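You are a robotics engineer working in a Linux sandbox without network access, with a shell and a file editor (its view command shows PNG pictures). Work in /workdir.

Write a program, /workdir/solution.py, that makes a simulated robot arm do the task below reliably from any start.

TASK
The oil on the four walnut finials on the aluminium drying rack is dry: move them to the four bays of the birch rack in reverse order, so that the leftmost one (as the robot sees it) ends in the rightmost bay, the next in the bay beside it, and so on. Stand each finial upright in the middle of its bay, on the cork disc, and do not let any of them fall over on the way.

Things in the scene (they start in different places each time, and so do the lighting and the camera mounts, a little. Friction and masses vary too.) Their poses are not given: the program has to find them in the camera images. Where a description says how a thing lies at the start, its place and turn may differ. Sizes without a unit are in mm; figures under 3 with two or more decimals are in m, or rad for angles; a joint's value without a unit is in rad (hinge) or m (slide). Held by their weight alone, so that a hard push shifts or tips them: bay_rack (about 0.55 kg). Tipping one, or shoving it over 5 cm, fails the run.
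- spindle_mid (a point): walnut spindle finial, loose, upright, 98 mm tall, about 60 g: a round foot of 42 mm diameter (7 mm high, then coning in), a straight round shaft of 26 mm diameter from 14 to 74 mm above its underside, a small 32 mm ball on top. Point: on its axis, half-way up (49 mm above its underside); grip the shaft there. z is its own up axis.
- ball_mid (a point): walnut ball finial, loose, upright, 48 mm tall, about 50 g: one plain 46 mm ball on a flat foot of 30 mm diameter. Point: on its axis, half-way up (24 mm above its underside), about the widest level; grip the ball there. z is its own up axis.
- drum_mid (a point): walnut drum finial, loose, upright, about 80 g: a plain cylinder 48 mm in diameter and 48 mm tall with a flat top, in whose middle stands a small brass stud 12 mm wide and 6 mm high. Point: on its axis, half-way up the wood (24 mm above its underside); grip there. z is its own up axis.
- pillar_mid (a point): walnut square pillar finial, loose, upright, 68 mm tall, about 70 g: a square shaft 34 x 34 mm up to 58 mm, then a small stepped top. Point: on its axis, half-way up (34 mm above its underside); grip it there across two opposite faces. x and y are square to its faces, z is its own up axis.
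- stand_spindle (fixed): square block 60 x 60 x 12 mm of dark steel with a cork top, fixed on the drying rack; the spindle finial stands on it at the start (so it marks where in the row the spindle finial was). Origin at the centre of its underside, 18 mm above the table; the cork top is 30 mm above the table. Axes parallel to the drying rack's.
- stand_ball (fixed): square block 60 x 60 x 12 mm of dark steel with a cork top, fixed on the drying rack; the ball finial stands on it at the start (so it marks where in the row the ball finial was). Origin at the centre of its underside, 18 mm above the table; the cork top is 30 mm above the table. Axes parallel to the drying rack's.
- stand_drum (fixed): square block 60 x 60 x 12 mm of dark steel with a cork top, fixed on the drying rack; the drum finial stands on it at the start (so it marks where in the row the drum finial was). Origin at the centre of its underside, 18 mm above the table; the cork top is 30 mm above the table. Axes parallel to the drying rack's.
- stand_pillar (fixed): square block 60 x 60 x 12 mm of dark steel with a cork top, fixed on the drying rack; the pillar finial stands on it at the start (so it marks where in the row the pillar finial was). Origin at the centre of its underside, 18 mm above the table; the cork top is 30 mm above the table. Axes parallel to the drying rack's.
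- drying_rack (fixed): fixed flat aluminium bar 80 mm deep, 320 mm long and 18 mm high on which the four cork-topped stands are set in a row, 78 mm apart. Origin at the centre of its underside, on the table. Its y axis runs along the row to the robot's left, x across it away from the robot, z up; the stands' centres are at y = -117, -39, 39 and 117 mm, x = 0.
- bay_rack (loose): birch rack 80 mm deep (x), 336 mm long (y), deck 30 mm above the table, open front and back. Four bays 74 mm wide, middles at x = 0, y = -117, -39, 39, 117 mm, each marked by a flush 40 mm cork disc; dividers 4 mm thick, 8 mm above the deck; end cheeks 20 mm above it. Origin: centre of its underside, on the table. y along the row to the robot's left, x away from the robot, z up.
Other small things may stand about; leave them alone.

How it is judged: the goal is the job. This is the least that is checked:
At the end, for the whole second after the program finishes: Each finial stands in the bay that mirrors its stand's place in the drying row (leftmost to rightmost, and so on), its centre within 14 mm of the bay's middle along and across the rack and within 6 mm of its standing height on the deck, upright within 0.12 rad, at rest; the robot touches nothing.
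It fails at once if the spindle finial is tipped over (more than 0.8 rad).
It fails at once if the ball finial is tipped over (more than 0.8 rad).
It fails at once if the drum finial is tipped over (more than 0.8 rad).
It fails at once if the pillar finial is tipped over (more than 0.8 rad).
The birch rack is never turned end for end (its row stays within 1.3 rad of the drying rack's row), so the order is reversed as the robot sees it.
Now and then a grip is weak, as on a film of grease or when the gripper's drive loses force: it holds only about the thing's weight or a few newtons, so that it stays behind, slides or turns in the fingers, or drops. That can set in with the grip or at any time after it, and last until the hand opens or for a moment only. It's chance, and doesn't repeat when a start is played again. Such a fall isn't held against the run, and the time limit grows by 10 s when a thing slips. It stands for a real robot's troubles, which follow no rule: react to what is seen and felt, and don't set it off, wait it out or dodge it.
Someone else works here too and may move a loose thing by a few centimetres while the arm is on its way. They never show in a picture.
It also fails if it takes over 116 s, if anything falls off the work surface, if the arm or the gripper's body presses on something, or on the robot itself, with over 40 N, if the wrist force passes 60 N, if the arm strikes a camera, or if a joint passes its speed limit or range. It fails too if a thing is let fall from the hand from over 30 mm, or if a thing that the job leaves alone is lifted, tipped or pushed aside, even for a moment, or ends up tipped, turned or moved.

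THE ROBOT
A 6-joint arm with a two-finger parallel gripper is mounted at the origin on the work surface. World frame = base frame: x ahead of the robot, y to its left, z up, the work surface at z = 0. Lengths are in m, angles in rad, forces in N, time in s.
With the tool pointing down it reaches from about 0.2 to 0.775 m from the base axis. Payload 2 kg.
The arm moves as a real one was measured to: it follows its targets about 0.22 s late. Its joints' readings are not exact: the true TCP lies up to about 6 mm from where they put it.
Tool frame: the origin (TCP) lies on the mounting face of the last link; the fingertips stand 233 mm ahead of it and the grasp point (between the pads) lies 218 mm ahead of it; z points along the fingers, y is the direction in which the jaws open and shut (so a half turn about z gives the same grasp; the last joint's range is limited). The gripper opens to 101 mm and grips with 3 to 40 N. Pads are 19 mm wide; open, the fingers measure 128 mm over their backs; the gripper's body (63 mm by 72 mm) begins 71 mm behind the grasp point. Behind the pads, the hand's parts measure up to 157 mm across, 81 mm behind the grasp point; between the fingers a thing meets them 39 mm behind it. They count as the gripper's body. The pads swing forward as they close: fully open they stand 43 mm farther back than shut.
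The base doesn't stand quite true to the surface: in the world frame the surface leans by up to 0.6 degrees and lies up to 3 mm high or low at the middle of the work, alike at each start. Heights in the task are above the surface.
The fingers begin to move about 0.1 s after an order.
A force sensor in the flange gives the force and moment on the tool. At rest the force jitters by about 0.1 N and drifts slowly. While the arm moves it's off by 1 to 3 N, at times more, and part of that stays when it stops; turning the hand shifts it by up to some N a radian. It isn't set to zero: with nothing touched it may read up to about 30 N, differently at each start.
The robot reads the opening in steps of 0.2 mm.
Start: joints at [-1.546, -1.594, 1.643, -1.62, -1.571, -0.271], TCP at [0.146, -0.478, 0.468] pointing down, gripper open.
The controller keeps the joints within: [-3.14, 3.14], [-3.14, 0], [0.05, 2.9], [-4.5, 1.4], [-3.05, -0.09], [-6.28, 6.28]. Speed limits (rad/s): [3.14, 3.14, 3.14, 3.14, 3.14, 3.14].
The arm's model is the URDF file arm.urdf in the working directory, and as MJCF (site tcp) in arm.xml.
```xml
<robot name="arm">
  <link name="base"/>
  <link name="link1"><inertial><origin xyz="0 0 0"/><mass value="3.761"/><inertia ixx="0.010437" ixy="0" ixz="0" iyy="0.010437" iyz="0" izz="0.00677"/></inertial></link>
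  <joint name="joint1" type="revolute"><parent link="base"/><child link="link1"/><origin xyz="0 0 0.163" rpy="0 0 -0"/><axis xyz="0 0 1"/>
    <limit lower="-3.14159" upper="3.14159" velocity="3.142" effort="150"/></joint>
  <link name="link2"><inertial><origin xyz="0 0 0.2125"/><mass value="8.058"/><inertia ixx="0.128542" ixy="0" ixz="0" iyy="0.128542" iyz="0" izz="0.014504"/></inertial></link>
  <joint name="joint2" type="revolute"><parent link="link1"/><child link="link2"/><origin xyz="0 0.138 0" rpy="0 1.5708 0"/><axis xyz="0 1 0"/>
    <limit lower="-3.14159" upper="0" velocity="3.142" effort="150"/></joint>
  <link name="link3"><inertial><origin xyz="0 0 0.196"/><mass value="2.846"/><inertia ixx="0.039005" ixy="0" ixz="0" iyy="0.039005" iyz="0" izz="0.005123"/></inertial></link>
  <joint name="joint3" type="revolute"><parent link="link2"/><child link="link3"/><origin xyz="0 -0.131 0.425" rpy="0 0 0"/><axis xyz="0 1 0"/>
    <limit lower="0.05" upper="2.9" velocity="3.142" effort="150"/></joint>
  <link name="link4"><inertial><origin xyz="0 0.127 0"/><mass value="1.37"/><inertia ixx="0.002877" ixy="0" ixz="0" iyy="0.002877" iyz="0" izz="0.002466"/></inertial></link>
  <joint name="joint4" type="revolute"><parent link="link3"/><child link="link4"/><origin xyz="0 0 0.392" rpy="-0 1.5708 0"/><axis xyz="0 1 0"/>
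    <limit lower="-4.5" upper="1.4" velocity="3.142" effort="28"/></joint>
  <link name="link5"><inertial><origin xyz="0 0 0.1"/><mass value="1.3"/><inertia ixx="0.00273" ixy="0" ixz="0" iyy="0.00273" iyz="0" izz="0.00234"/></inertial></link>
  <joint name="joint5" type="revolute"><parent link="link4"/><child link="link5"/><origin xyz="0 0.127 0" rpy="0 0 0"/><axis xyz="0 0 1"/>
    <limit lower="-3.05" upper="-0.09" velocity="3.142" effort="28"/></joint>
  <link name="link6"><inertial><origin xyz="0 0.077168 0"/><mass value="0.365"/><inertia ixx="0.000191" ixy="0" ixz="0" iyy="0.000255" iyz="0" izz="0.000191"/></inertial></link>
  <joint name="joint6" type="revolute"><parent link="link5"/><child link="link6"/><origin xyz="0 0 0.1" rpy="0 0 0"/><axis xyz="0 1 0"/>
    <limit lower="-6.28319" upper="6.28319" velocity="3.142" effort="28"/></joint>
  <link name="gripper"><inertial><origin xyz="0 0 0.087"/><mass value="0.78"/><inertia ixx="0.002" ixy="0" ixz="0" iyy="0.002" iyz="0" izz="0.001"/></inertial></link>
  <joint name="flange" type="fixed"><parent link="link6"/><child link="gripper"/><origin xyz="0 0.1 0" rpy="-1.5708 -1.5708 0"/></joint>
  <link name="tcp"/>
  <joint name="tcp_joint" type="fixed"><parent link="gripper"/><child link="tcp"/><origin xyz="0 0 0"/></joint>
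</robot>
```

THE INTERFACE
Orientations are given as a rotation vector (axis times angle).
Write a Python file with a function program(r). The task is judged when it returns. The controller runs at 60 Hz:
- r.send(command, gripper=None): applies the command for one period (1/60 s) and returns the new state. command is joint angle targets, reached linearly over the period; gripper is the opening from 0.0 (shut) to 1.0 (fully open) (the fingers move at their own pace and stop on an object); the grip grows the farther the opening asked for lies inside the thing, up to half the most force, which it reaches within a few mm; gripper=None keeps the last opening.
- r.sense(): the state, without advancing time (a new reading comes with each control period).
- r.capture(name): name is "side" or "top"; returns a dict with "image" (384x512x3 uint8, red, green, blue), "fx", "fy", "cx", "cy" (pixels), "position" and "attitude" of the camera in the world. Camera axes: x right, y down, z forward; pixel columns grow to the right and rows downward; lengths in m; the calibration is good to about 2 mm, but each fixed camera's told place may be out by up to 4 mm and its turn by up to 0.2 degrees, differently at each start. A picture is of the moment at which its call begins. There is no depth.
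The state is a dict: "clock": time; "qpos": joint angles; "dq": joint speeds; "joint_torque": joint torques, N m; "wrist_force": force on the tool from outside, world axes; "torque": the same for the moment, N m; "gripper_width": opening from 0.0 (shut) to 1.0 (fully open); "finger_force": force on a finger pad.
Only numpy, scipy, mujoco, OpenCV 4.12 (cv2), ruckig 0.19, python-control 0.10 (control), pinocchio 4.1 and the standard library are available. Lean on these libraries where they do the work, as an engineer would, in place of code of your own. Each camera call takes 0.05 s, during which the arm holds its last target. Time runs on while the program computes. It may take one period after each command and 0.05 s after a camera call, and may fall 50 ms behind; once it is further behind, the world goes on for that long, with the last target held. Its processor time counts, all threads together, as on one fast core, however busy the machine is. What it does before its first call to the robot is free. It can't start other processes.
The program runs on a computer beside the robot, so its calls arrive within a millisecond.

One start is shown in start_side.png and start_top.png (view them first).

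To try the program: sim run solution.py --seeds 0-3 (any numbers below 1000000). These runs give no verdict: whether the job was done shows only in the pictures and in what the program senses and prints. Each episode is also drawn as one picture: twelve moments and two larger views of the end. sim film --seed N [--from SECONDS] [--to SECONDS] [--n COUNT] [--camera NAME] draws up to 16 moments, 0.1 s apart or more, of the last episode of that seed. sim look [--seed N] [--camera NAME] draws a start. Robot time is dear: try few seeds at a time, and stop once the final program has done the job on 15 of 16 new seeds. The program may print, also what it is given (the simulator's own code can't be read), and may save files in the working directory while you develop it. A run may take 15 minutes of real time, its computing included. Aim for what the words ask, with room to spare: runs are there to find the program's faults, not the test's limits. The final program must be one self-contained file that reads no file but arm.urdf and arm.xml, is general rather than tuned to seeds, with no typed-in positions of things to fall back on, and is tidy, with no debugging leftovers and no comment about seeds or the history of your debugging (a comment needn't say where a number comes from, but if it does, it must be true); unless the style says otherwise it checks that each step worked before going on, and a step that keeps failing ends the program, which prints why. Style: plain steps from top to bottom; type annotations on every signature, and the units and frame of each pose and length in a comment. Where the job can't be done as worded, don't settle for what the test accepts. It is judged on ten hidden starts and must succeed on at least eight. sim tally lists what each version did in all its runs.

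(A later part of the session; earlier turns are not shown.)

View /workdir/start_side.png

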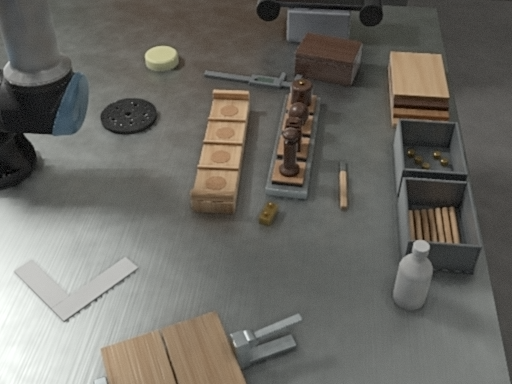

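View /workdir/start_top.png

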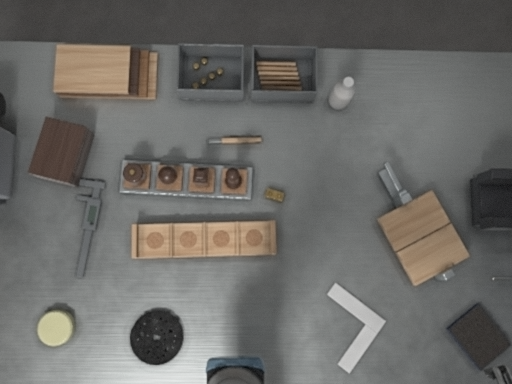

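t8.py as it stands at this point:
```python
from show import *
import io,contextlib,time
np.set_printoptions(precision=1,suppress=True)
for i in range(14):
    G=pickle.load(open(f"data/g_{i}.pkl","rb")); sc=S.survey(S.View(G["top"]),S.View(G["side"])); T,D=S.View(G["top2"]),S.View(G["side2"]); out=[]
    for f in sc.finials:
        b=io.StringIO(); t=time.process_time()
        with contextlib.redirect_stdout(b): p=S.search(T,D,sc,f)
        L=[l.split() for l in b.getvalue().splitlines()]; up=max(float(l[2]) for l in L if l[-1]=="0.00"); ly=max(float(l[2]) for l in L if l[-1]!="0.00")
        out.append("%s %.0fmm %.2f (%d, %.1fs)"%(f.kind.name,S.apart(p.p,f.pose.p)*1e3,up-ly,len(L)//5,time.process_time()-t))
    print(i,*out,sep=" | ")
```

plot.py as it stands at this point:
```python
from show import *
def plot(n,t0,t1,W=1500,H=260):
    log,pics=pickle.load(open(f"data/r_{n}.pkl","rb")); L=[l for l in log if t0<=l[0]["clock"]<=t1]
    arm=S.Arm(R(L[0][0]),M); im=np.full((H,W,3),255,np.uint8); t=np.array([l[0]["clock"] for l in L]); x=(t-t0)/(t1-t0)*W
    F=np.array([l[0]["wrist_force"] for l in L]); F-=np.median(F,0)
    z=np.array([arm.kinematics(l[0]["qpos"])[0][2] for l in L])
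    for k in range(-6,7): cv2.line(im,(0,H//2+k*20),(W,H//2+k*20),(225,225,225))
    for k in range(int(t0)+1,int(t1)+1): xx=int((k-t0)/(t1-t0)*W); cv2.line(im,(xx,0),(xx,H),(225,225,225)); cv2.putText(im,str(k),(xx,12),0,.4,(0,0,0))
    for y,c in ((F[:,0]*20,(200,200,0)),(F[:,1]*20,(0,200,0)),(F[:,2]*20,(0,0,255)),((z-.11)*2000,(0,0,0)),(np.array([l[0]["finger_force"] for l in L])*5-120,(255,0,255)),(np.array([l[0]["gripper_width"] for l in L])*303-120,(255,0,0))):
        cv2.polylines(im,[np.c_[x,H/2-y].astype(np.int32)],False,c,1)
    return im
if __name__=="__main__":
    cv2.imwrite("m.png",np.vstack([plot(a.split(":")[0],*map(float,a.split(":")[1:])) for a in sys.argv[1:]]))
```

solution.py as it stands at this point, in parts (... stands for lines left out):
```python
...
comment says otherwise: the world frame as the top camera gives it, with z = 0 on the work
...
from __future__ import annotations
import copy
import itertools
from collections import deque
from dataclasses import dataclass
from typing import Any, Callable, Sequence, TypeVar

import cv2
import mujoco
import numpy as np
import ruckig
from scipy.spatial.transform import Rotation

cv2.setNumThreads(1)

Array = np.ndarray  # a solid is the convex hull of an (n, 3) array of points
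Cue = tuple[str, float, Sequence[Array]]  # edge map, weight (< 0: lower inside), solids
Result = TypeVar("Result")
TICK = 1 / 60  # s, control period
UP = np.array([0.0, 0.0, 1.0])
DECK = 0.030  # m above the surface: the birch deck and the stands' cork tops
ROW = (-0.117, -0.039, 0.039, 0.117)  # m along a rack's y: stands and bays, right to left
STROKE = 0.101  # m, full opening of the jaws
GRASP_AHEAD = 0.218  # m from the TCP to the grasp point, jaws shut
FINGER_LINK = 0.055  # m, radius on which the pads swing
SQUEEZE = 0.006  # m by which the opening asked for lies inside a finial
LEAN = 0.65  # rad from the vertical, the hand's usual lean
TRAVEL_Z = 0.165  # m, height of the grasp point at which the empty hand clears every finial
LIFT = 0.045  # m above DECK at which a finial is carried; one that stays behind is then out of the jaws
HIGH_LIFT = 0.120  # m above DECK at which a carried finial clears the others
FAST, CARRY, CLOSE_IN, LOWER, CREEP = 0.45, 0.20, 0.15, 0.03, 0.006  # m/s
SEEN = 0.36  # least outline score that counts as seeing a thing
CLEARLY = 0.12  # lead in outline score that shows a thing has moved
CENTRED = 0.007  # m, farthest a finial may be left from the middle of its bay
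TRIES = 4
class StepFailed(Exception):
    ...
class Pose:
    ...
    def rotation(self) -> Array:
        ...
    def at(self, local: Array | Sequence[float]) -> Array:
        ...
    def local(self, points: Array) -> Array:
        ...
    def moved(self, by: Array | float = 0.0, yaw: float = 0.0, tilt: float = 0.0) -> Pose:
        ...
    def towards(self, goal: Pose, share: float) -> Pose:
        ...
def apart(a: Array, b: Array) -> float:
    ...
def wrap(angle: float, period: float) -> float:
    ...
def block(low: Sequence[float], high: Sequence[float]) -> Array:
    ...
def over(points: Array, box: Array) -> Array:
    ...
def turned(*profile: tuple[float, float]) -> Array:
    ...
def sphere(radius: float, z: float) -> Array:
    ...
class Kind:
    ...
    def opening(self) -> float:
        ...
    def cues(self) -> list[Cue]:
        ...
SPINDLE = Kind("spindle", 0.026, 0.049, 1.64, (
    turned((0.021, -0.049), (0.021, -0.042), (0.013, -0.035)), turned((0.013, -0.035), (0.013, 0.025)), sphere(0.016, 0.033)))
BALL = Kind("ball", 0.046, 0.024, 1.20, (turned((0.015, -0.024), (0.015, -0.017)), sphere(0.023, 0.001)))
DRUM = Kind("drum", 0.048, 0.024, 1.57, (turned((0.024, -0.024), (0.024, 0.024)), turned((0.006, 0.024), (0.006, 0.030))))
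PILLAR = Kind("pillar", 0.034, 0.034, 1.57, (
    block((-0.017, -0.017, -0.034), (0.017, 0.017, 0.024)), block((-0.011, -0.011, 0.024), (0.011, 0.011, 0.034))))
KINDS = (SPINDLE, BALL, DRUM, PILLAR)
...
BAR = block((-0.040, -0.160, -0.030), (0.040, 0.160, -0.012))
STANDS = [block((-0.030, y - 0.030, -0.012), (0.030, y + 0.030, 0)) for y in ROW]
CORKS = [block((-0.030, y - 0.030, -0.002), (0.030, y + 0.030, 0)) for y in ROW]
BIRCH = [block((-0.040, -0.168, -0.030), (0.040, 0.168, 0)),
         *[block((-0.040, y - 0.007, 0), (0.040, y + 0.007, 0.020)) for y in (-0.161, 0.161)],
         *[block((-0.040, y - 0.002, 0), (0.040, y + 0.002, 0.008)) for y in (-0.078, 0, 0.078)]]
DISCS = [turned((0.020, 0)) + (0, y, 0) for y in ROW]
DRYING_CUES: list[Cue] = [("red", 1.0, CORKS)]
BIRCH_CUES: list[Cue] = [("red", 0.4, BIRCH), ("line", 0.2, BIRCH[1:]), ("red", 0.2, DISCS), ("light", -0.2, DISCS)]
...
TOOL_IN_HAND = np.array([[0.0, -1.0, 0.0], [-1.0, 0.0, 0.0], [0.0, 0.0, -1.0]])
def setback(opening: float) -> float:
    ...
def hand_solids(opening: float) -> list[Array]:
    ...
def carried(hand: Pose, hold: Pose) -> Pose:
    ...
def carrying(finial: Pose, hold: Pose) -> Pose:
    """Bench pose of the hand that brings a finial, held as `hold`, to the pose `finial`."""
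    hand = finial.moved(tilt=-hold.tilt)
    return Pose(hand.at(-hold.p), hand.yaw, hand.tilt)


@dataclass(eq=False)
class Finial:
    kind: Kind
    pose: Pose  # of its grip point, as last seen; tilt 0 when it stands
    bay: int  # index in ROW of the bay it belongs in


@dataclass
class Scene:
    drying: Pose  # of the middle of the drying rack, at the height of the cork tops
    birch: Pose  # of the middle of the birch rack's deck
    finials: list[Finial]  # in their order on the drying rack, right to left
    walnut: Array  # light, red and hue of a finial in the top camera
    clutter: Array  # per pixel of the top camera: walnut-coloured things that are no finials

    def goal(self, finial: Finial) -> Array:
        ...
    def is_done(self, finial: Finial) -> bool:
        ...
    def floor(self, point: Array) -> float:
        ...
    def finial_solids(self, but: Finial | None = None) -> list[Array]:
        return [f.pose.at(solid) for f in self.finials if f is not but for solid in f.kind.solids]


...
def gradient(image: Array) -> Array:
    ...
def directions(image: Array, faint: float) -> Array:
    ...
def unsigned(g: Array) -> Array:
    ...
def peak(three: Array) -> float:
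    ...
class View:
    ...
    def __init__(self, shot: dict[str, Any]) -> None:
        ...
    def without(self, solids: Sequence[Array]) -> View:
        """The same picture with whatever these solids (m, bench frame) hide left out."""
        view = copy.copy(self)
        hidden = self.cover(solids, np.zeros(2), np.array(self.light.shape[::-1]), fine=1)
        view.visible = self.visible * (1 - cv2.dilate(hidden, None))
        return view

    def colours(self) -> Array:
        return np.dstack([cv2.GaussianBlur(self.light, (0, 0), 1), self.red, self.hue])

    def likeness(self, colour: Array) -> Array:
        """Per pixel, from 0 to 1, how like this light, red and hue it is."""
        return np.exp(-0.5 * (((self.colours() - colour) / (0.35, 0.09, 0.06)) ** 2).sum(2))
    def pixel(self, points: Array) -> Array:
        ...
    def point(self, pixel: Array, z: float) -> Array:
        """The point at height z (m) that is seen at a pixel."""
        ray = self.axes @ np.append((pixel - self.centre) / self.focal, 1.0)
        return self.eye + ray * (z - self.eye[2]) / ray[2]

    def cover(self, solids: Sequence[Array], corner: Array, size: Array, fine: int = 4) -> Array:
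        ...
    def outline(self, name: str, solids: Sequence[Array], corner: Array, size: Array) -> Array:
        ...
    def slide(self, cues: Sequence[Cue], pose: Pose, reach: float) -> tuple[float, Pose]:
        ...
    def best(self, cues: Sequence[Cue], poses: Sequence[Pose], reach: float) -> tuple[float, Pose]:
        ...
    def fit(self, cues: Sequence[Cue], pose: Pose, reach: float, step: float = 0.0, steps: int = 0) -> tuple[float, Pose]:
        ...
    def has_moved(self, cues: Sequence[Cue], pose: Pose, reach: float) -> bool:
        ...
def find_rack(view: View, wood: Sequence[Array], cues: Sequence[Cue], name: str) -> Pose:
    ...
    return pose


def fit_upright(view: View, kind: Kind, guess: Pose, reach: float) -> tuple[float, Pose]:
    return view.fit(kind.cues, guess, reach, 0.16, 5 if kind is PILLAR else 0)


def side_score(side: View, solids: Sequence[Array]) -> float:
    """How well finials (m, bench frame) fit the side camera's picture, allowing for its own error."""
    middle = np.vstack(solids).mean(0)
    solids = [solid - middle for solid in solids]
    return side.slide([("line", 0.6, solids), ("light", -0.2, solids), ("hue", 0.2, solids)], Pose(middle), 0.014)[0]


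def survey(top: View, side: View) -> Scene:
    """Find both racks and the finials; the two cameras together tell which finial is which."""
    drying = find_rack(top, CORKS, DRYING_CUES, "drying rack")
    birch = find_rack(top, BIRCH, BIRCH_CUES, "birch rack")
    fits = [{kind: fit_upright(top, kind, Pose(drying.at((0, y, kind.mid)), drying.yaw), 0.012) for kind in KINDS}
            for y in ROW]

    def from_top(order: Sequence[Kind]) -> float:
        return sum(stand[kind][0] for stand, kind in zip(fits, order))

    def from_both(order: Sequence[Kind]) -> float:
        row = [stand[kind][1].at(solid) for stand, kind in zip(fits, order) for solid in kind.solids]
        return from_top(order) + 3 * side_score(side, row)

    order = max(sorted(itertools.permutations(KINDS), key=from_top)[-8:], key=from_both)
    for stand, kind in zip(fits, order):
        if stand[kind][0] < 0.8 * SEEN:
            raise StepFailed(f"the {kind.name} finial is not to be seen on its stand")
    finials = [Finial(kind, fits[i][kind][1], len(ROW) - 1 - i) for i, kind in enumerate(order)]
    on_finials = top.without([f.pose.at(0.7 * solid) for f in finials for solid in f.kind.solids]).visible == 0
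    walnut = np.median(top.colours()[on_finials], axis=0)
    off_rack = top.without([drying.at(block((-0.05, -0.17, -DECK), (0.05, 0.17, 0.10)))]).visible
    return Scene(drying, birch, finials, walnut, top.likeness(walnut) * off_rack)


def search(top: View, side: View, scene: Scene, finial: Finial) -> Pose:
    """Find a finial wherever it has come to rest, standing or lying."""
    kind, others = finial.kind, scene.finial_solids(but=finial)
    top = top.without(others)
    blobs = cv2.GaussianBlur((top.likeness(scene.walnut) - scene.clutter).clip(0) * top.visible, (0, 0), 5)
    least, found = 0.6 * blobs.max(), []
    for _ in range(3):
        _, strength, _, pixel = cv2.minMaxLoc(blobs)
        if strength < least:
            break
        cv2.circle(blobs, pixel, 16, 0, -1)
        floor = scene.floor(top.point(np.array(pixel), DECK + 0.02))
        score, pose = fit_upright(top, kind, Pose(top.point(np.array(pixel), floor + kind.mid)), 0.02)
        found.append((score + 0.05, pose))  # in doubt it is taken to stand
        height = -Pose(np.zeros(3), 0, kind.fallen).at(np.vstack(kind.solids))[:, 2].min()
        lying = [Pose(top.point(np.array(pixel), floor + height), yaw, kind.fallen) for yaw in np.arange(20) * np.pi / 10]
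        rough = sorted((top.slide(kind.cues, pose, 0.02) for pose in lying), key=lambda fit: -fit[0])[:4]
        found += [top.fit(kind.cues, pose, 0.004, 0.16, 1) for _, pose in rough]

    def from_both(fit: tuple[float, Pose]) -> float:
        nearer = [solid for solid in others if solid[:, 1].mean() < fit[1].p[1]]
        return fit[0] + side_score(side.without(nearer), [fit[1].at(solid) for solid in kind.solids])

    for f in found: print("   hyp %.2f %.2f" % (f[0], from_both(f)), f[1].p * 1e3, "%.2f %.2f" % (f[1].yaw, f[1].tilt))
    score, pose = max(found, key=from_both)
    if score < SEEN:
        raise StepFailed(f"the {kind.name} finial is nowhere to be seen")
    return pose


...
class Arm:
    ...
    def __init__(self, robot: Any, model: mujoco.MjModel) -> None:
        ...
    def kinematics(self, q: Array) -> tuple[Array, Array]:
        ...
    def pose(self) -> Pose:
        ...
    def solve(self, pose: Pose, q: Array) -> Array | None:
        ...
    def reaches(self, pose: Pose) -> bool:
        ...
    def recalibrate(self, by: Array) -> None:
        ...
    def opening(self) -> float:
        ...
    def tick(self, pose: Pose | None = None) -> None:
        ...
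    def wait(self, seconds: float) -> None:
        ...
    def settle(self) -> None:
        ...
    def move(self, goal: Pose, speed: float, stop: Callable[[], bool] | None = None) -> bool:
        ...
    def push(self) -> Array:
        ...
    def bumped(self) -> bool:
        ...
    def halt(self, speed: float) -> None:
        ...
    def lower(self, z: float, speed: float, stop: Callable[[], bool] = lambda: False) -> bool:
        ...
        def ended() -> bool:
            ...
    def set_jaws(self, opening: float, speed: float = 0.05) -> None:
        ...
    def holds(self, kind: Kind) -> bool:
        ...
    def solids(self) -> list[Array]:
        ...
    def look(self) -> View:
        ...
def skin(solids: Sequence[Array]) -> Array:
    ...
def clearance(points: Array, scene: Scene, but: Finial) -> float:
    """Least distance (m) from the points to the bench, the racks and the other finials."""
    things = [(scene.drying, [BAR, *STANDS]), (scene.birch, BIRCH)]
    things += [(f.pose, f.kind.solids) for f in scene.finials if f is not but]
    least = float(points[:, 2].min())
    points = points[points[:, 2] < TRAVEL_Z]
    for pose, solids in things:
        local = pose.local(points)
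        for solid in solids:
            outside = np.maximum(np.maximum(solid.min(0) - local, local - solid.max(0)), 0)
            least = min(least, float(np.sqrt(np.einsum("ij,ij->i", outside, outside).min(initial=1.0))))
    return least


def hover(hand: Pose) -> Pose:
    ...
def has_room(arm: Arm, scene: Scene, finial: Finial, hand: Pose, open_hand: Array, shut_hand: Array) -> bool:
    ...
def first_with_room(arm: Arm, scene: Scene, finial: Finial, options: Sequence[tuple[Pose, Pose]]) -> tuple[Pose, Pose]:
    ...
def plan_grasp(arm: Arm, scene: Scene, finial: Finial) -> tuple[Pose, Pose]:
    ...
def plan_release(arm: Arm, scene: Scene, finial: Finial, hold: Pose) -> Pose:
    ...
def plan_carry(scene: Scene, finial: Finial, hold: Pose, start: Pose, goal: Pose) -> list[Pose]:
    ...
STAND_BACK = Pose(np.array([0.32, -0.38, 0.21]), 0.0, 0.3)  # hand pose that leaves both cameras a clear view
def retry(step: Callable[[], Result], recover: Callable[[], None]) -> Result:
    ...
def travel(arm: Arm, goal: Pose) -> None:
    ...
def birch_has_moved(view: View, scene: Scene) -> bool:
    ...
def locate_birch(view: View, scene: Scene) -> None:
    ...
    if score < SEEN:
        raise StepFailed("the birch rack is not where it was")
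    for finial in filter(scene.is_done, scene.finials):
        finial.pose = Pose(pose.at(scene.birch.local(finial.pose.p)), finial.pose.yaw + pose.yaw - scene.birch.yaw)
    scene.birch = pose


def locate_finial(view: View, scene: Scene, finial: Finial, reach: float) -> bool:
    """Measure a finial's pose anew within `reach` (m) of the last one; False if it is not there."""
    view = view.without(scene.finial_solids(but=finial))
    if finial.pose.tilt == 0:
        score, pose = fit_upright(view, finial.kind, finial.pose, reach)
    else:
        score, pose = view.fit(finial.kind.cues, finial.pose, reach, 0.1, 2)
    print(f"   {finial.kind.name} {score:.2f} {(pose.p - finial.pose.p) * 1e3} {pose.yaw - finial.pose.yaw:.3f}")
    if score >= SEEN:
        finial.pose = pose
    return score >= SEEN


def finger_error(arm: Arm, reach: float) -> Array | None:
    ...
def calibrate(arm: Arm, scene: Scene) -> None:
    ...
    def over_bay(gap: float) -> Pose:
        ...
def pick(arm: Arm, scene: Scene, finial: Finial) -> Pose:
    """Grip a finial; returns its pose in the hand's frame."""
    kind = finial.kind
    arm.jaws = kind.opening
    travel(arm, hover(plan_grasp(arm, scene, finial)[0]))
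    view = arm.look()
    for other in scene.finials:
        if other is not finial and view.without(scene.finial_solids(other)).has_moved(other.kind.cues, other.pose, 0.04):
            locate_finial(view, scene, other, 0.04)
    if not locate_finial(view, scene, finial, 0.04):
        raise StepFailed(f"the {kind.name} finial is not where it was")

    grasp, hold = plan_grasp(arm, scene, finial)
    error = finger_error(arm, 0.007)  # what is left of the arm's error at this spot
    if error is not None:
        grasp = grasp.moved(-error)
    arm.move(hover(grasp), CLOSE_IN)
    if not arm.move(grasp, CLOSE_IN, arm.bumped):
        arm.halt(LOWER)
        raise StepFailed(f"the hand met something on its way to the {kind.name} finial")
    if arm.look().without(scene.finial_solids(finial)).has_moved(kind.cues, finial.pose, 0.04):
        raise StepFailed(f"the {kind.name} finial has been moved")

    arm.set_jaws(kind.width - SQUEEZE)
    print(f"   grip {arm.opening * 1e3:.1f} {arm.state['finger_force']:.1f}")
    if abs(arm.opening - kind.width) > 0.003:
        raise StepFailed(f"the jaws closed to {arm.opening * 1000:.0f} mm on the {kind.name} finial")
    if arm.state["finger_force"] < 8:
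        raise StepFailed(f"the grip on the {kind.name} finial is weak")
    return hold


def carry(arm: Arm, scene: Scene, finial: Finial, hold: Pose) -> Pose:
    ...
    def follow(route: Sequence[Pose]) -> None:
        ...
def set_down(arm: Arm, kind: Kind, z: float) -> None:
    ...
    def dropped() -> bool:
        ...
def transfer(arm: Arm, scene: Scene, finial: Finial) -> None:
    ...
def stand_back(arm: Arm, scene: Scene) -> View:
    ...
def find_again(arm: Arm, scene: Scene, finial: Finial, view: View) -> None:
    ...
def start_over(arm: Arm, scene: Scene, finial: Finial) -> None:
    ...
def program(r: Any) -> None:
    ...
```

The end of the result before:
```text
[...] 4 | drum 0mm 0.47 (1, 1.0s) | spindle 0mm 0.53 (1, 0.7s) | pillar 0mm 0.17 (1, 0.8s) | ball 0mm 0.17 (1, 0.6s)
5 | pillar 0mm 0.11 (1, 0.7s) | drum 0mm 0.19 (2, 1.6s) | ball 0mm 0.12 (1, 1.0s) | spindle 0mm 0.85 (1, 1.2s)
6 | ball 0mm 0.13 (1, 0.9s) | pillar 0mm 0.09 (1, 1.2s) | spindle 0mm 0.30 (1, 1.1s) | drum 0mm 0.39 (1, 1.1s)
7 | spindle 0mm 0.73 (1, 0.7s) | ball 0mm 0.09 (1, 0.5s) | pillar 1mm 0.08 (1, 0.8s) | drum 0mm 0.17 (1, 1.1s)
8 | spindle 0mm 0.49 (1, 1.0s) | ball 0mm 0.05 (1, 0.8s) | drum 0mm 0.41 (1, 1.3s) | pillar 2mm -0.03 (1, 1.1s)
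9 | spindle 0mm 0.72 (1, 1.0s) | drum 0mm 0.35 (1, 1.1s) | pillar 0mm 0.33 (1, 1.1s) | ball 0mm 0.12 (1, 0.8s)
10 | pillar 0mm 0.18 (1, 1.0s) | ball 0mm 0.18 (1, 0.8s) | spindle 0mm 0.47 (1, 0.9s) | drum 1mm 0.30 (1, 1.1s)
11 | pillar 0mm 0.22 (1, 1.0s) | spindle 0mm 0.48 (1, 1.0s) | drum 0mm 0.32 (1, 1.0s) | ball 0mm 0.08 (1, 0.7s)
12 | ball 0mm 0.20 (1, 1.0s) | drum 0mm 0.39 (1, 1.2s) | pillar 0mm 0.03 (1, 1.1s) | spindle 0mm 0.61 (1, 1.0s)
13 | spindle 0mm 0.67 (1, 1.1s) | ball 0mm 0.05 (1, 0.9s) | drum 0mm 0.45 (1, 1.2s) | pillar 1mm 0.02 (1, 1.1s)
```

```bash
cd /workdir; cat > ed.py <<'E'
s=open("solution.py").read()
def rep(a,b):
    global s
    assert a in s,a
    s=s.replace(a,b)
def span(a,b,new):
    global s
    i=s.index(a); j=s.index(b,i) if b else len(s); s=s[:i]+new+s[j:]
def save(): open("solution.py","w").write(s)
E
python3 - <<'E'
exec(open("ed.py").read())
span("def side_score","def survey",'''def fit_side(side: View, solids: Sequence[Array], reach: float) -> tuple[float, Array]:
    """Score of finials (m, bench frame) in the side camera, and the shift (m, up to `reach`) that gives it."""
    middle = np.vstack(solids).mean(0)
    solids = [solid - middle for solid in solids]
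    score, pose = side.slide([("line", 0.6, solids), ("light", -0.2, solids), ("hue", 0.2, solids)], Pose(middle), reach)
    return score, pose.p - middle


''')
span("    def from_both(order","    for stand, kind in zip(fits, order):\n        if",'''    def from_side(order: Sequence[Kind]) -> tuple[float, Array]:
        return fit_side(side, [stand[kind][1].at(s) for stand, kind in zip(fits, order) for s in kind.solids], 0.014)

    likely = sorted(itertools.permutations(KINDS), key=from_top)[-8:]
    order = max(likely, key=lambda order: from_top(order) + 3 * from_side(order)[0])
''')
rep("top.likeness(walnut) * off_rack)","top.likeness(walnut) * off_rack, from_side(order)[1])")
rep("that are no finials\n","that are no finials\n    side_shift: Array  # m, from where the top camera sees a thing to where the side camera does\n")
span("        nearer = [","\n    for f in found",'''        nearer = [solid + scene.side_shift for solid in others if solid[:, 1].mean() < fit[1].p[1]]
        return fit[0] + fit_side(side.without(nearer), [fit[1].at(s) + scene.side_shift for s in kind.solids], 0.003)[0]
''')
save()
E
python3 t8.py
cat > drop.py <<'E'
exec(open("dev.py").read())
real=S.carry; done=set(); rng=np.random.default_rng()
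WHICH=open("which.txt").read().split()
def carry(arm,scene,f,hold):
    if f.kind.name in WHICH and f.kind.name not in done:
        done.add(f.kind.name)
        goal=S.plan_release(arm,scene,f,hold); rt=S.plan_carry(scene,f,hold,arm.target,goal)
        arm.move(rt[0],.2)
        mid=rt[0].towards(rt[-1],.5); mid=S.Pose(np.array([*((scene.birch.p+scene.drying.p)/2)[:2],.15]),rng.uniform(-.7,.7),-.45)
        arm.move(S.Pose(np.array([*rt[0].p[:2],.2]),rt[0].yaw,rt[0].tilt),.2); arm.move(mid.moved(.05*S.UP),.3); arm.move(mid.moved(-.095*S.UP),.15); arm.settle()
        arm.set_jaws(f.kind.opening); S.print("TEST DROP")
        raise S.StepFailed("test drop")
    return real(arm,scene,f,hold)
S.carry=carry
E
echo spindle pillar > which.txt; sim run drop.py --seeds 3
```

```text
0 | ball 0mm 0.26 (1, 0.8s) | spindle 0mm 0.83 (1, 1.1s) | pillar 0mm 0.19 (1, 1.0s) | drum 0mm 0.50 (1, 0.9s)
1 | spindle 0mm 0.84 (1, 0.7s) | drum 0mm 0.43 (2, 1.7s) | ball 2mm -0.03 (1, 0.7s) | pillar 0mm 0.13 (1, 0.9s)
2 | spindle 0mm 0.55 (1, 0.6s) | pillar 0mm 0.09 (1, 0.7s) | ball 2mm -0.07 (1, 0.5s) | drum 0mm 0.70 (1, 0.8s)
3 | drum 0mm 0.60 (1, 0.9s) | pillar 0mm 0.22 (1, 0.9s) | ball 0mm 0.17 (1, 0.7s) | spindle 0mm 0.87 (1, 0.8s)
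4 | drum 0mm 0.65 (1, 1.1s) | spindle 0mm 0.70 (1, 1.1s) | pillar 0mm 0.23 (1, 1.1s) | ball 0mm 0.17 (1, 0.8s)
5 | pillar 0mm 0.18 (1, 1.1s) | drum 0mm 0.43 (2, 2.2s) | ball 0mm 0.13 (1, 0.6s) | spindle 0mm 0.94 (1, 0.6s)
6 | ball 0mm 0.12 (1, 0.7s) | pillar 0mm 0.07 (1, 0.8s) | spindle 0mm 0.30 (1, 0.7s) | drum 0mm 0.42 (1, 0.7s)
7 | spindle 0mm 0.86 (1, 0.8s) | ball 0mm 0.08 (1, 0.5s) | pillar 1mm 0.08 (1, 0.6s) | drum 0mm 0.34 (1, 0.9s)
8 | spindle 0mm 0.57 (1, 0.7s) | ball 0mm 0.06 (1, 0.6s) | drum 0mm 0.49 (1, 0.8s) | pillar 1mm 0.23 (1, 0.8s)
9 | spindle 0mm 0.77 (1, 0.6s) | drum 0mm 0.63 (1, 0.7s) | pillar 0mm 0.36 (1, 0.9s) | ball 0mm 0.13 (1, 0.9s)
10 | pillar 0mm 0.19 (1, 0.9s) | ball 0mm 0.18 (1, 0.8s) | spindle 0mm 0.49 (1, 0.9s) | drum 1mm 0.51 (1, 1.0s)
11 | pillar 0mm 0.27 (1, 1.1s) | spindle 0mm 0.54 (1, 0.9s) | drum 0mm 0.46 (1, 1.0s) | ball 0mm 0.06 (1, 0.8s)
12 | ball 0mm 0.20 (1, 0.8s) | drum 0mm 0.40 (1, 1.0s) | pillar 0mm 0.27 (1, 0.8s) | spindle 0mm 0.75 (1, 0.7s)
13 | spindle 0mm 0.77 (1, 0.8s) | ball 0mm 0.13 (1, 0.7s) | drum 0mm 0.45 (1, 1.0s) | pillar 1mm 0.14 (1, 1.1s)
seed 3: ran (84.26 s, 7.76 s of it while the program computed)
  peaks (forces smoothed over 0.04 s; joint_speed as a share of its limit): {'wrist_N': 33.18, 'joint_speed': 0.68}; upsets: ['bay_rack was moved 25 mm at 4.0 s']
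  printed:
      2.9 right to left on the drying rack: spindle, pillar, ball, drum
      2.9    [694.5  31.9  30. ] [422.5   0.7  30. ]
      4.9 the birch rack has been moved
      5.3    birch 0.63 [-13.   21.7   0. ] 0.000
     10.3    fingers 0.84 [-2.8  1.3 -0. ]
     10.3    offset [-2.8  1.3 -5.2]
     13.1    spindle 0.60 [0.3 0.  0. ] 0.000
     13.2    fingers 0.51 [ 3.6 -4.4  0. ]
     16.1    grip 25.3 17.5
     21.8 TEST DROP
     21.8 test drop; trying again
     25.7    birch 0.64 [ 0.2 -0.3  0. ] 0.000
     26.8    hyp 0.33 0.48 [542.  -5.  49.] 0.00 0.00
     26.8    hyp 0.64 1.29 [553.6  28.4  18.2] 2.87 1.64
     26.8    hyp 0.57 1.00 [551.7  20.8  18.2] 5.97 1.64
     26.8    hyp 0.57 1.01 [551.8  20.9  18.2] -0.30 1.64
     26.8    hyp 0.61 1.21 [553.9  28.4  18.2] 2.81 1.64
     26.8    hyp 0.34 0.40 [553.5  53.9  49. ] 0.00 0.00
     26.8    hyp 0.64 1.29 [553.7  28.4  18.2] 2.87 1.64
     26.8    hyp 0.57 1.03 [552.1  21.   18.2] 6.03 1.64
     26.8    hyp 0.61 1.21 [554.   28.4  18.2] 2.81 1.64
     26.8    hyp 0.64 1.29 [553.7  28.3  18.2] 2.86 1.64
     26.9 the spindle finial is lying at x = 0.554 m, y = 0.028 m
     29.1    spindle 0.63 [0.1 0.1 0. ] 0.000
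     29.1    fingers 0.89 [ 1.9 -2.5 -0. ]
     32.4    grip 25.0 28.4
     43.5    contact -1.9
     46.2    spindle 0.62 [-0.2  3.8 -0. ] 0.000
     47.9    pillar 0.50 [0.  0.2 0. ] -0.020
     48.0    fingers 0.51 [ 4.2 -3.5  0. ]
     50.9    grip 33.7 19.2
     56.7 TEST DROP
     56.7 test drop; trying again
     60.6    birch 0.64 [ 0.1 -0.4  0. ] 0.000
     61.2    hyp 0.39 0.58 [565.7  39.2  34. ] 0.06 0.00
     61.2    hyp 0.44 0.87 [560.3  26.3  17. ] 2.45 1.57
     61.2    hyp 0.39 0.74 [559.7  23.6  17. ] 5.51 1.57
     61.2    hyp 0.44 0.85 [560.4  26.   17. ] 2.53 1.57
     61.2    hyp 0.37 0.67 [559.7  22.7  17. ] 5.83 1.57
     61.2 the pillar finial is lying at x = 0.560 m, y = 0.026 m
     63.4    ball 0.29 [ -3.  -42.8   0. ] 0.000
     63.4    pillar 0.42 [ 0.5 -2.6  0. ] -0.075
     63.5    fingers 0.43 [ 1.7 -3.5 -0. ]
     65.9 the pillar finial has been moved; trying again
     70.3    birch 0.64 [-0.  0.  0.] 0.000
     70.8    hyp 0.39 0.52 [547.9  12.9  34. ] 0.86 0.00
     70.8    hyp 0.44 0.88 [560.4  26.4  17. ] 2.47 1.57
     70.8    hyp 0.40 0.72 [560.1  23.1  17. ] 5.47 1.57
     70.8    hyp 0.36 0.65 [560.2  22.6  17. ] 5.83 1.57
     70.8    hyp 0.43 0.84 [560.6  26.6  17. ] 2.53 1.57
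     70.9 the pillar finial is lying at x = 0.560 m, y = 0.026 m
     73.0    ball 0.28 [ -3.3 -41.8   0. ] 0.000
     73.1    pillar 0.44 [-0.2 -1.4  0. ] -0.062
     73.1    fingers 0.46 [ 1.6 -3.7  0. ]
     75.5 the pillar finial has been moved; trying again
     80.0    birch 0.64 [0.1 0.1 0. ] 0.000
     80.5    hyp 0.40 0.56 [548.   13.6  34. ] 0.86 0.00
     80.5    hyp 0.45 0.88 [560.3  26.7  17. ] 2.43 1.57
     80.5    hyp 0.40 0.71 [560.5  23.5  17. ] 5.51 1.57
     80.5    hyp 0.44 0.86 [559.6  27.3  17. ] 2.53 1.57
     80.5    hyp 0.40 0.73 [560.3  23.4  17. ] 5.50 1.57
     80.6 the pillar finial is lying at x = 0.560 m, y = 0.027 m
     82.7    ball 0.33 [ -3.  -41.8   0. ] 0.000
     82.8    pillar 0.31 [ -8.8 -18.1   0. ] -0.038
     82.8 gave up: the pillar finial is not where it was
    data/r_56769.pkl
seed 3 drawn, picture: /workdir/pics/film_22_3.png
1 run
```

```bash
cd /workdir; cp data/r_56769.pkl data/r_d1.pkl; python3 show.py d1:25:32 d1:45:47 d1:60:66 d1:82:83; cp m.png m2.png; python3 plot.py d1:29:46
```

View /workdir/m2.png

View /workdir/m.png

View /workdir/pics/film_22_3.png

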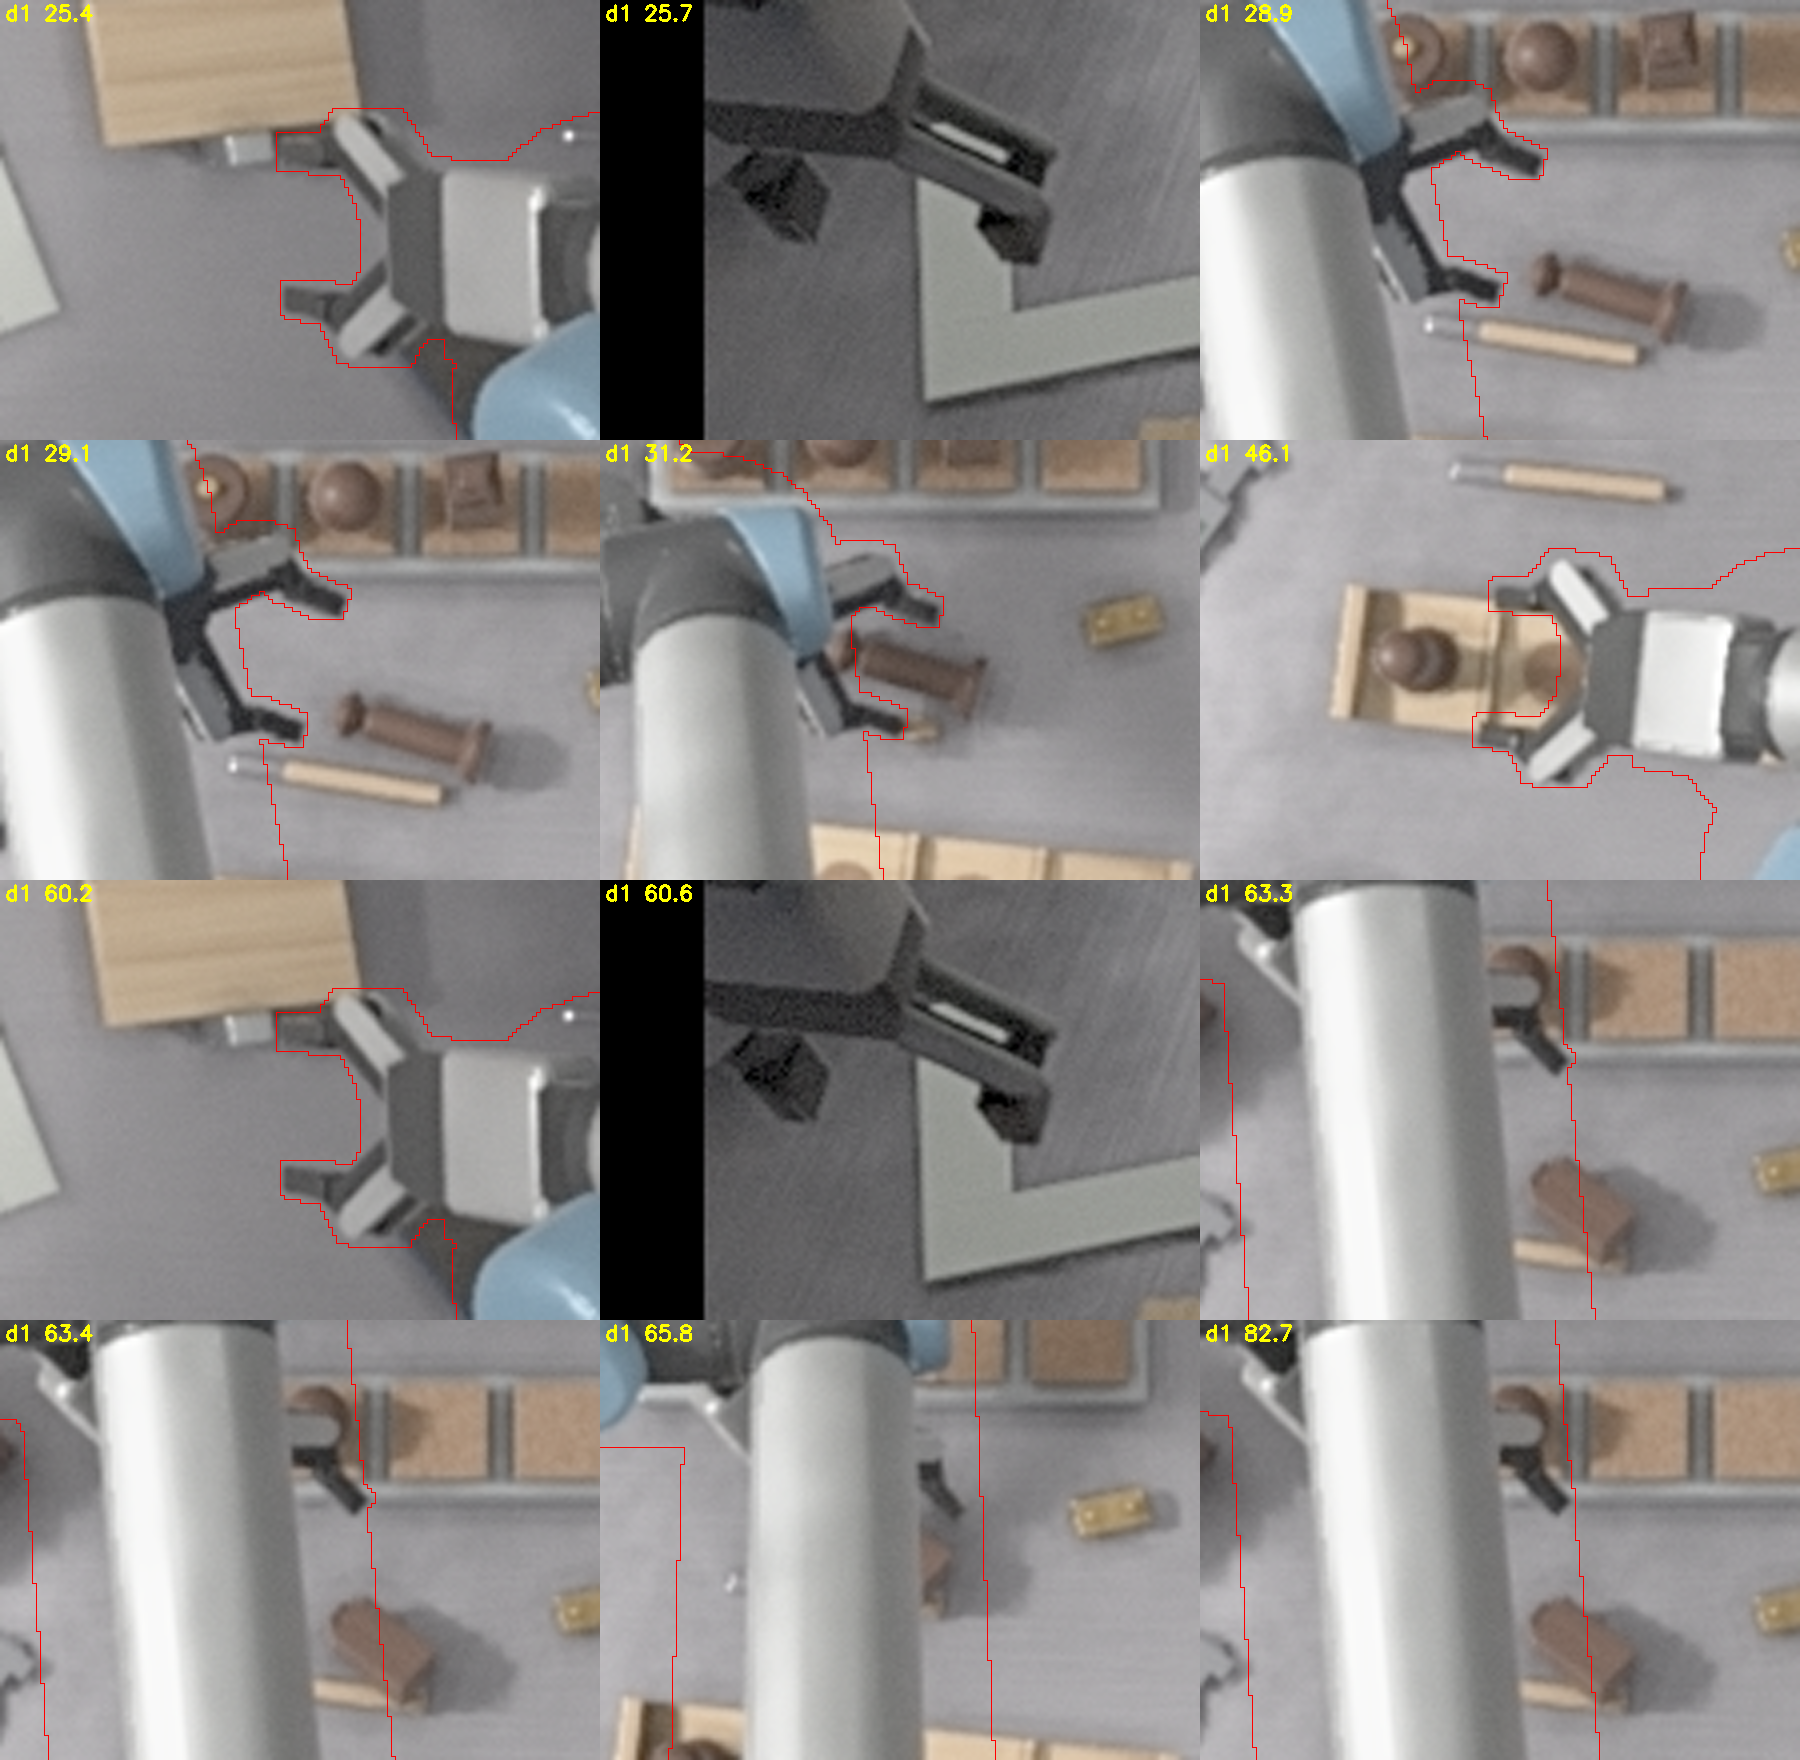

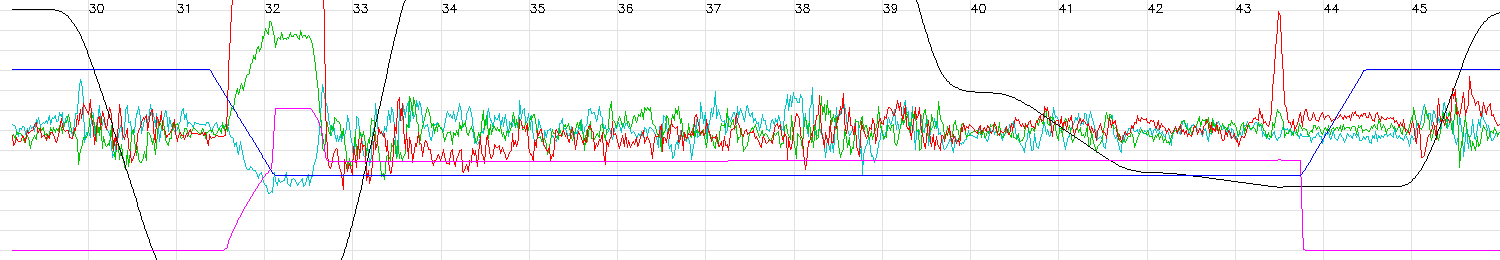

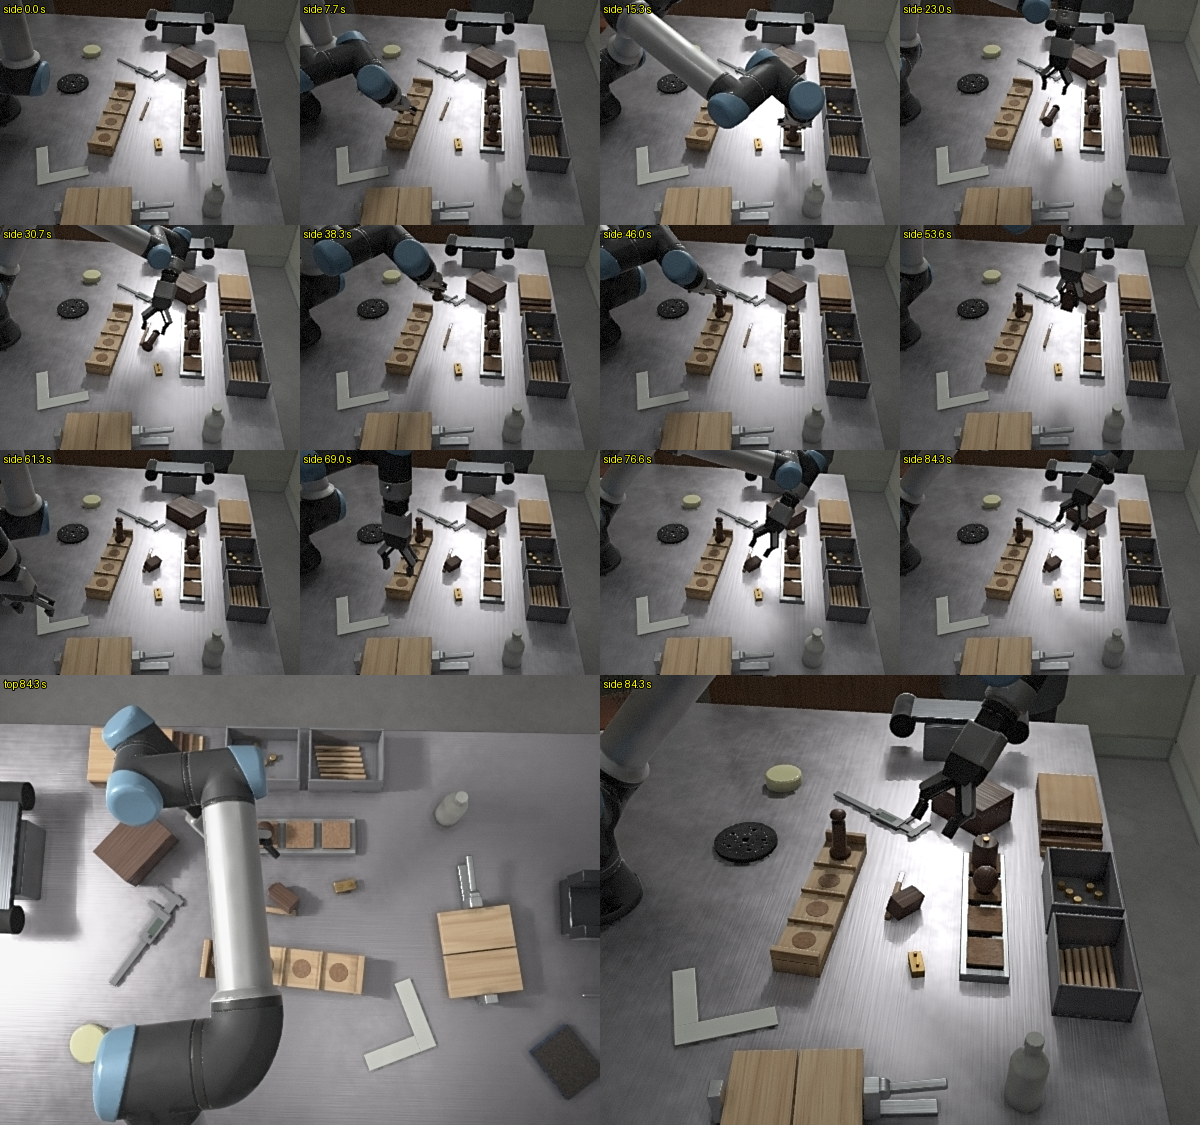

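```bash
cd /workdir; python3 - <<'E'
exec(open("ed.py").read())
rep('''    def colours(self)''','''    def shows(self, points: Array) -> float:
        """The share of these points (m, bench frame) that is not hidden."""
        col, row = self.pixel(points).round().astype(int).T
        return float(self.visible[row.clip(0, self.visible.shape[0] - 1), col.clip(0, self.visible.shape[1] - 1)].mean())

    def colours(self)''')
rep('''    bay: int  # index in ROW of the bay it belongs in
''','''    bay: int  # index in ROW of the bay it belongs in

    @property
    def solids(self) -> list[Array]:  # m, bench frame
        return [self.pose.at(solid) for solid in self.kind.solids]
''')
rep("[f.pose.at(solid) for f in self.finials if f is not but for solid in f.kind.solids]","[solid for f in self.finials if f is not but for solid in f.solids]")
rep('''    clutter: Array  # per pixel of the top camera: walnut-coloured things that are no finials
''','''    decoys: Array  # per pixel of the top camera: walnut-coloured things that are no finials
    clutter: KDTree  # m, bench x and y of the other wooden or brass things on the bench
''')
rep("scene.clutter).clip","scene.decoys).clip")
rep("from scipy.spatial.transform","from scipy.spatial import KDTree\nfrom scipy.spatial.transform")
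rep('''        ray = self.axes @ np.append((pixel - self.centre) / self.focal, 1.0)
        return self.eye + ray * (z - self.eye[2]) / ray[2]''','''        ray = np.insert((pixel - self.centre) / self.focal, 2, 1.0, axis=-1) @ self.axes.T
        return self.eye + ray * (z - self.eye[2]) / ray[..., 2:]''')
span("    off_rack =","\n\ndef search",'''    envelope = block((-0.05, -0.178, -DECK), (0.05, 0.178, 0.02))  # m, rack frame
    bench = top.without([drying.at(envelope), birch.at(envelope), *(solid for f in finials for solid in f.solids)])
    clutter = KDTree(top.point(np.argwhere(bench.visible * top.red > 0.07)[:, ::-1], CLUTTER_TOP / 2)[:, :2])
    return Scene(drying, birch, finials, walnut, top.likeness(walnut) * bench.visible, clutter, from_side(order)[1])
''')
rep("\nSTROKE =","CLUTTER_TOP = 0.012  # m, height assumed for small things lying on the bench\n\nSTROKE =")
rep('''    """Least distance (m) from the points to the bench, the racks and the other finials."""''','''    """Least distance (m) from the points to the bench, its clutter, the racks and the other finials."""''')
rep('''    least = float(points[:, 2].min())
''','''    low = points[points[:, 2] < DECK]
    to_clutter = np.hypot(scene.clutter.query(low[:, :2])[0], (low[:, 2] - CLUTTER_TOP).clip(0))
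    least = float(to_clutter.min(initial=points[:, 2].min()))
''')
rep('''        found.append((score + 0.05, pose))  # in doubt it is taken to stand
''','''        stayed = finial.pose.tilt == 0 and apart(pose.p, finial.pose.p) < 0.012  # toppling would take it farther
        found.append((score + (0.2 if stayed else 0.03), pose))
''')
rep('''def locate_finial(''','''def can_see(view: View, finial: Finial) -> bool:
    return view.shows(np.vstack(finial.solids)) > 0.6


def finial_has_moved(view: View, scene: Scene, finial: Finial) -> bool:
    others_out = view.without(scene.finial_solids(but=finial))
    return can_see(view, finial) and others_out.has_moved(finial.kind.cues, finial.pose, 0.04)


def locate_finial(''')
rep("view.without(scene.finial_solids(other)).has_moved(other.kind.cues, other.pose, 0.04)","finial_has_moved(view, scene, other)")
rep("    if not locate_finial(view, scene, finial, 0.04):\n        raise","    if can_see(view, finial) and not locate_finial(view, scene, finial, 0.04):\n        raise")
rep("arm.look().without(scene.finial_solids(finial)).has_moved(kind.cues, finial.pose, 0.04)","finial_has_moved(arm.look(), scene, finial)")
save()
E
python3 t8.py | grep -o "[a-z]* [1-9][0-9]*mm\|[a-z]* [0-9]*mm -\?0.0[0-9]"; sed -i 's/,.15\]),rng/,.15])+[0,float(open("dy.txt").read()),0],rng/' drop.py; echo ball drum > which.txt; echo 0.09 > dy.txt; sim run drop.py --seeds 3
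```

```text
ball 0mm 0.08
pillar 1mm
pillar 1mm
drum 1mm
pillar 1mm
seed 3: ran (104.6 s, 4.57 s of it while the program computed)
  peaks (forces smoothed over 0.04 s; joint_speed as a share of its limit): {'wrist_N': 7.63, 'joint_speed': 0.53}; upsets: ['bay_rack was moved 25 mm at 2.7 s']
  printed:
      1.6 right to left on the drying rack: spindle, pillar, ball, drum
      1.6    [694.5  31.9  30. ] [422.5   0.7  30. ]
      3.6 the birch rack has been moved
      4.2    birch 0.63 [-13.   21.8   0. ] 0.000
      9.2    fingers 0.84 [-2.8  1.3  0. ]
      9.2    offset [-2.8  1.3 -5.1]
     12.0    spindle 0.59 [0. 0. 0.] 0.000
     12.1    fingers 0.54 [ 3.7 -4.8 -0. ]
     15.1    grip 25.3 17.5
     21.8    contact 1.9
     24.4    spindle 0.68 [-1.  -4.4 -0. ] 0.000
     26.2    pillar 0.51 [ 0.  -0.2  0. ] 0.000
     26.2    fingers 0.50 [ 4.2 -3.9 -0. ]
     29.1    grip 33.7 19.3
     35.0    contact 1.5
     37.5    pillar 0.65 [-0.  -0.7  0. ] -0.040
     39.1    ball 0.57 [0.1 0.5 0. ] 0.000
     39.1    fingers 0.47 [ 3.3 -5.2  0. ]
     41.9    grip 44.5 18.5
     47.5 TEST DROP
     47.5 test drop; trying again
     51.6    birch 0.63 [ 0.4 -0.7  0. ] 0.000
     52.1    hyp 0.69 1.29 [550.  208.4  24. ] 0.00 0.00
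     52.1    hyp 0.63 1.05 [550.6 209.   22.7] 2.96 1.20
     52.1    hyp 0.62 1.28 [550.1 208.   22.7] -0.14 1.20
     52.1    hyp 0.63 1.29 [550.2 208.   22.7] 6.15 1.20
     52.1    hyp 0.63 1.07 [550.6 209.1  22.7] 2.99 1.20
     52.1 the ball finial is standing at x = 0.550 m, y = 0.208 m
     54.4    ball 0.63 [0.6 0.8 0. ] 0.000
     54.4    fingers 0.60 [ 0.1 -2.4  0. ]
     57.5    grip 44.3 18.6
     64.2    contact 0.2
     66.8    ball 0.68 [ 0.1 -1.8  0. ] 0.000
     68.5    drum 0.69 [0. 0. 0.] 0.000
     68.6    fingers 0.19 [ 1.1 11.4 -0. ]
     71.2    grip 47.4 19.2
     76.8 TEST DROP
     76.8 test drop; trying again
     81.0    birch 0.60 [-0.3 -0.6  0. ] 0.000
     81.4    hyp 0.35 0.89 [553.2 134.2  24. ] 0.00 0.00
     81.4    hyp 0.48 1.09 [554.2 128.   24. ] 0.08 1.57
     81.4    hyp 0.45 1.11 [554.4 129.9  24. ] 3.20 1.57
     81.4    hyp 0.39 0.73 [555.1 131.2  24. ] 1.63 1.57
     81.4    hyp 0.39 0.75 [553.1 130.9  24. ] 4.81 1.57
     81.4 the drum finial is lying at x = 0.554 m, y = 0.130 m
     83.8    drum 0.45 [0.  0.3 0. ] 0.025
     83.9    fingers 0.90 [ 1.3 -2.7  0. ]
     87.0    grip 47.1 19.4
     98.4    contact -1.9
    101.0    drum 0.74 [0.8 0.6 0. ] 0.000
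    102.9    birch 0.59 [-0.3 -2.3  0. ] 0.000
    102.9    spindle 0.68 [0.2 3.6 0. ] 0.000
    103.0    pillar 0.66 [0.3 3.7 0. ] -0.040
    103.0    ball 0.69 [0.5 2.8 0. ] 0.000
    103.0    drum 0.74 [0.3 2.3 0. ] 0.000
    103.0 done; off the middle of the bay: spindle 1.2 mm, pillar 3.0 mm, ball 1.1 mm, drum 3.1 mm
    data/r_56769.pkl
seed 3 drawn, picture: /workdir/pics/film_23_3.png
1 run
```

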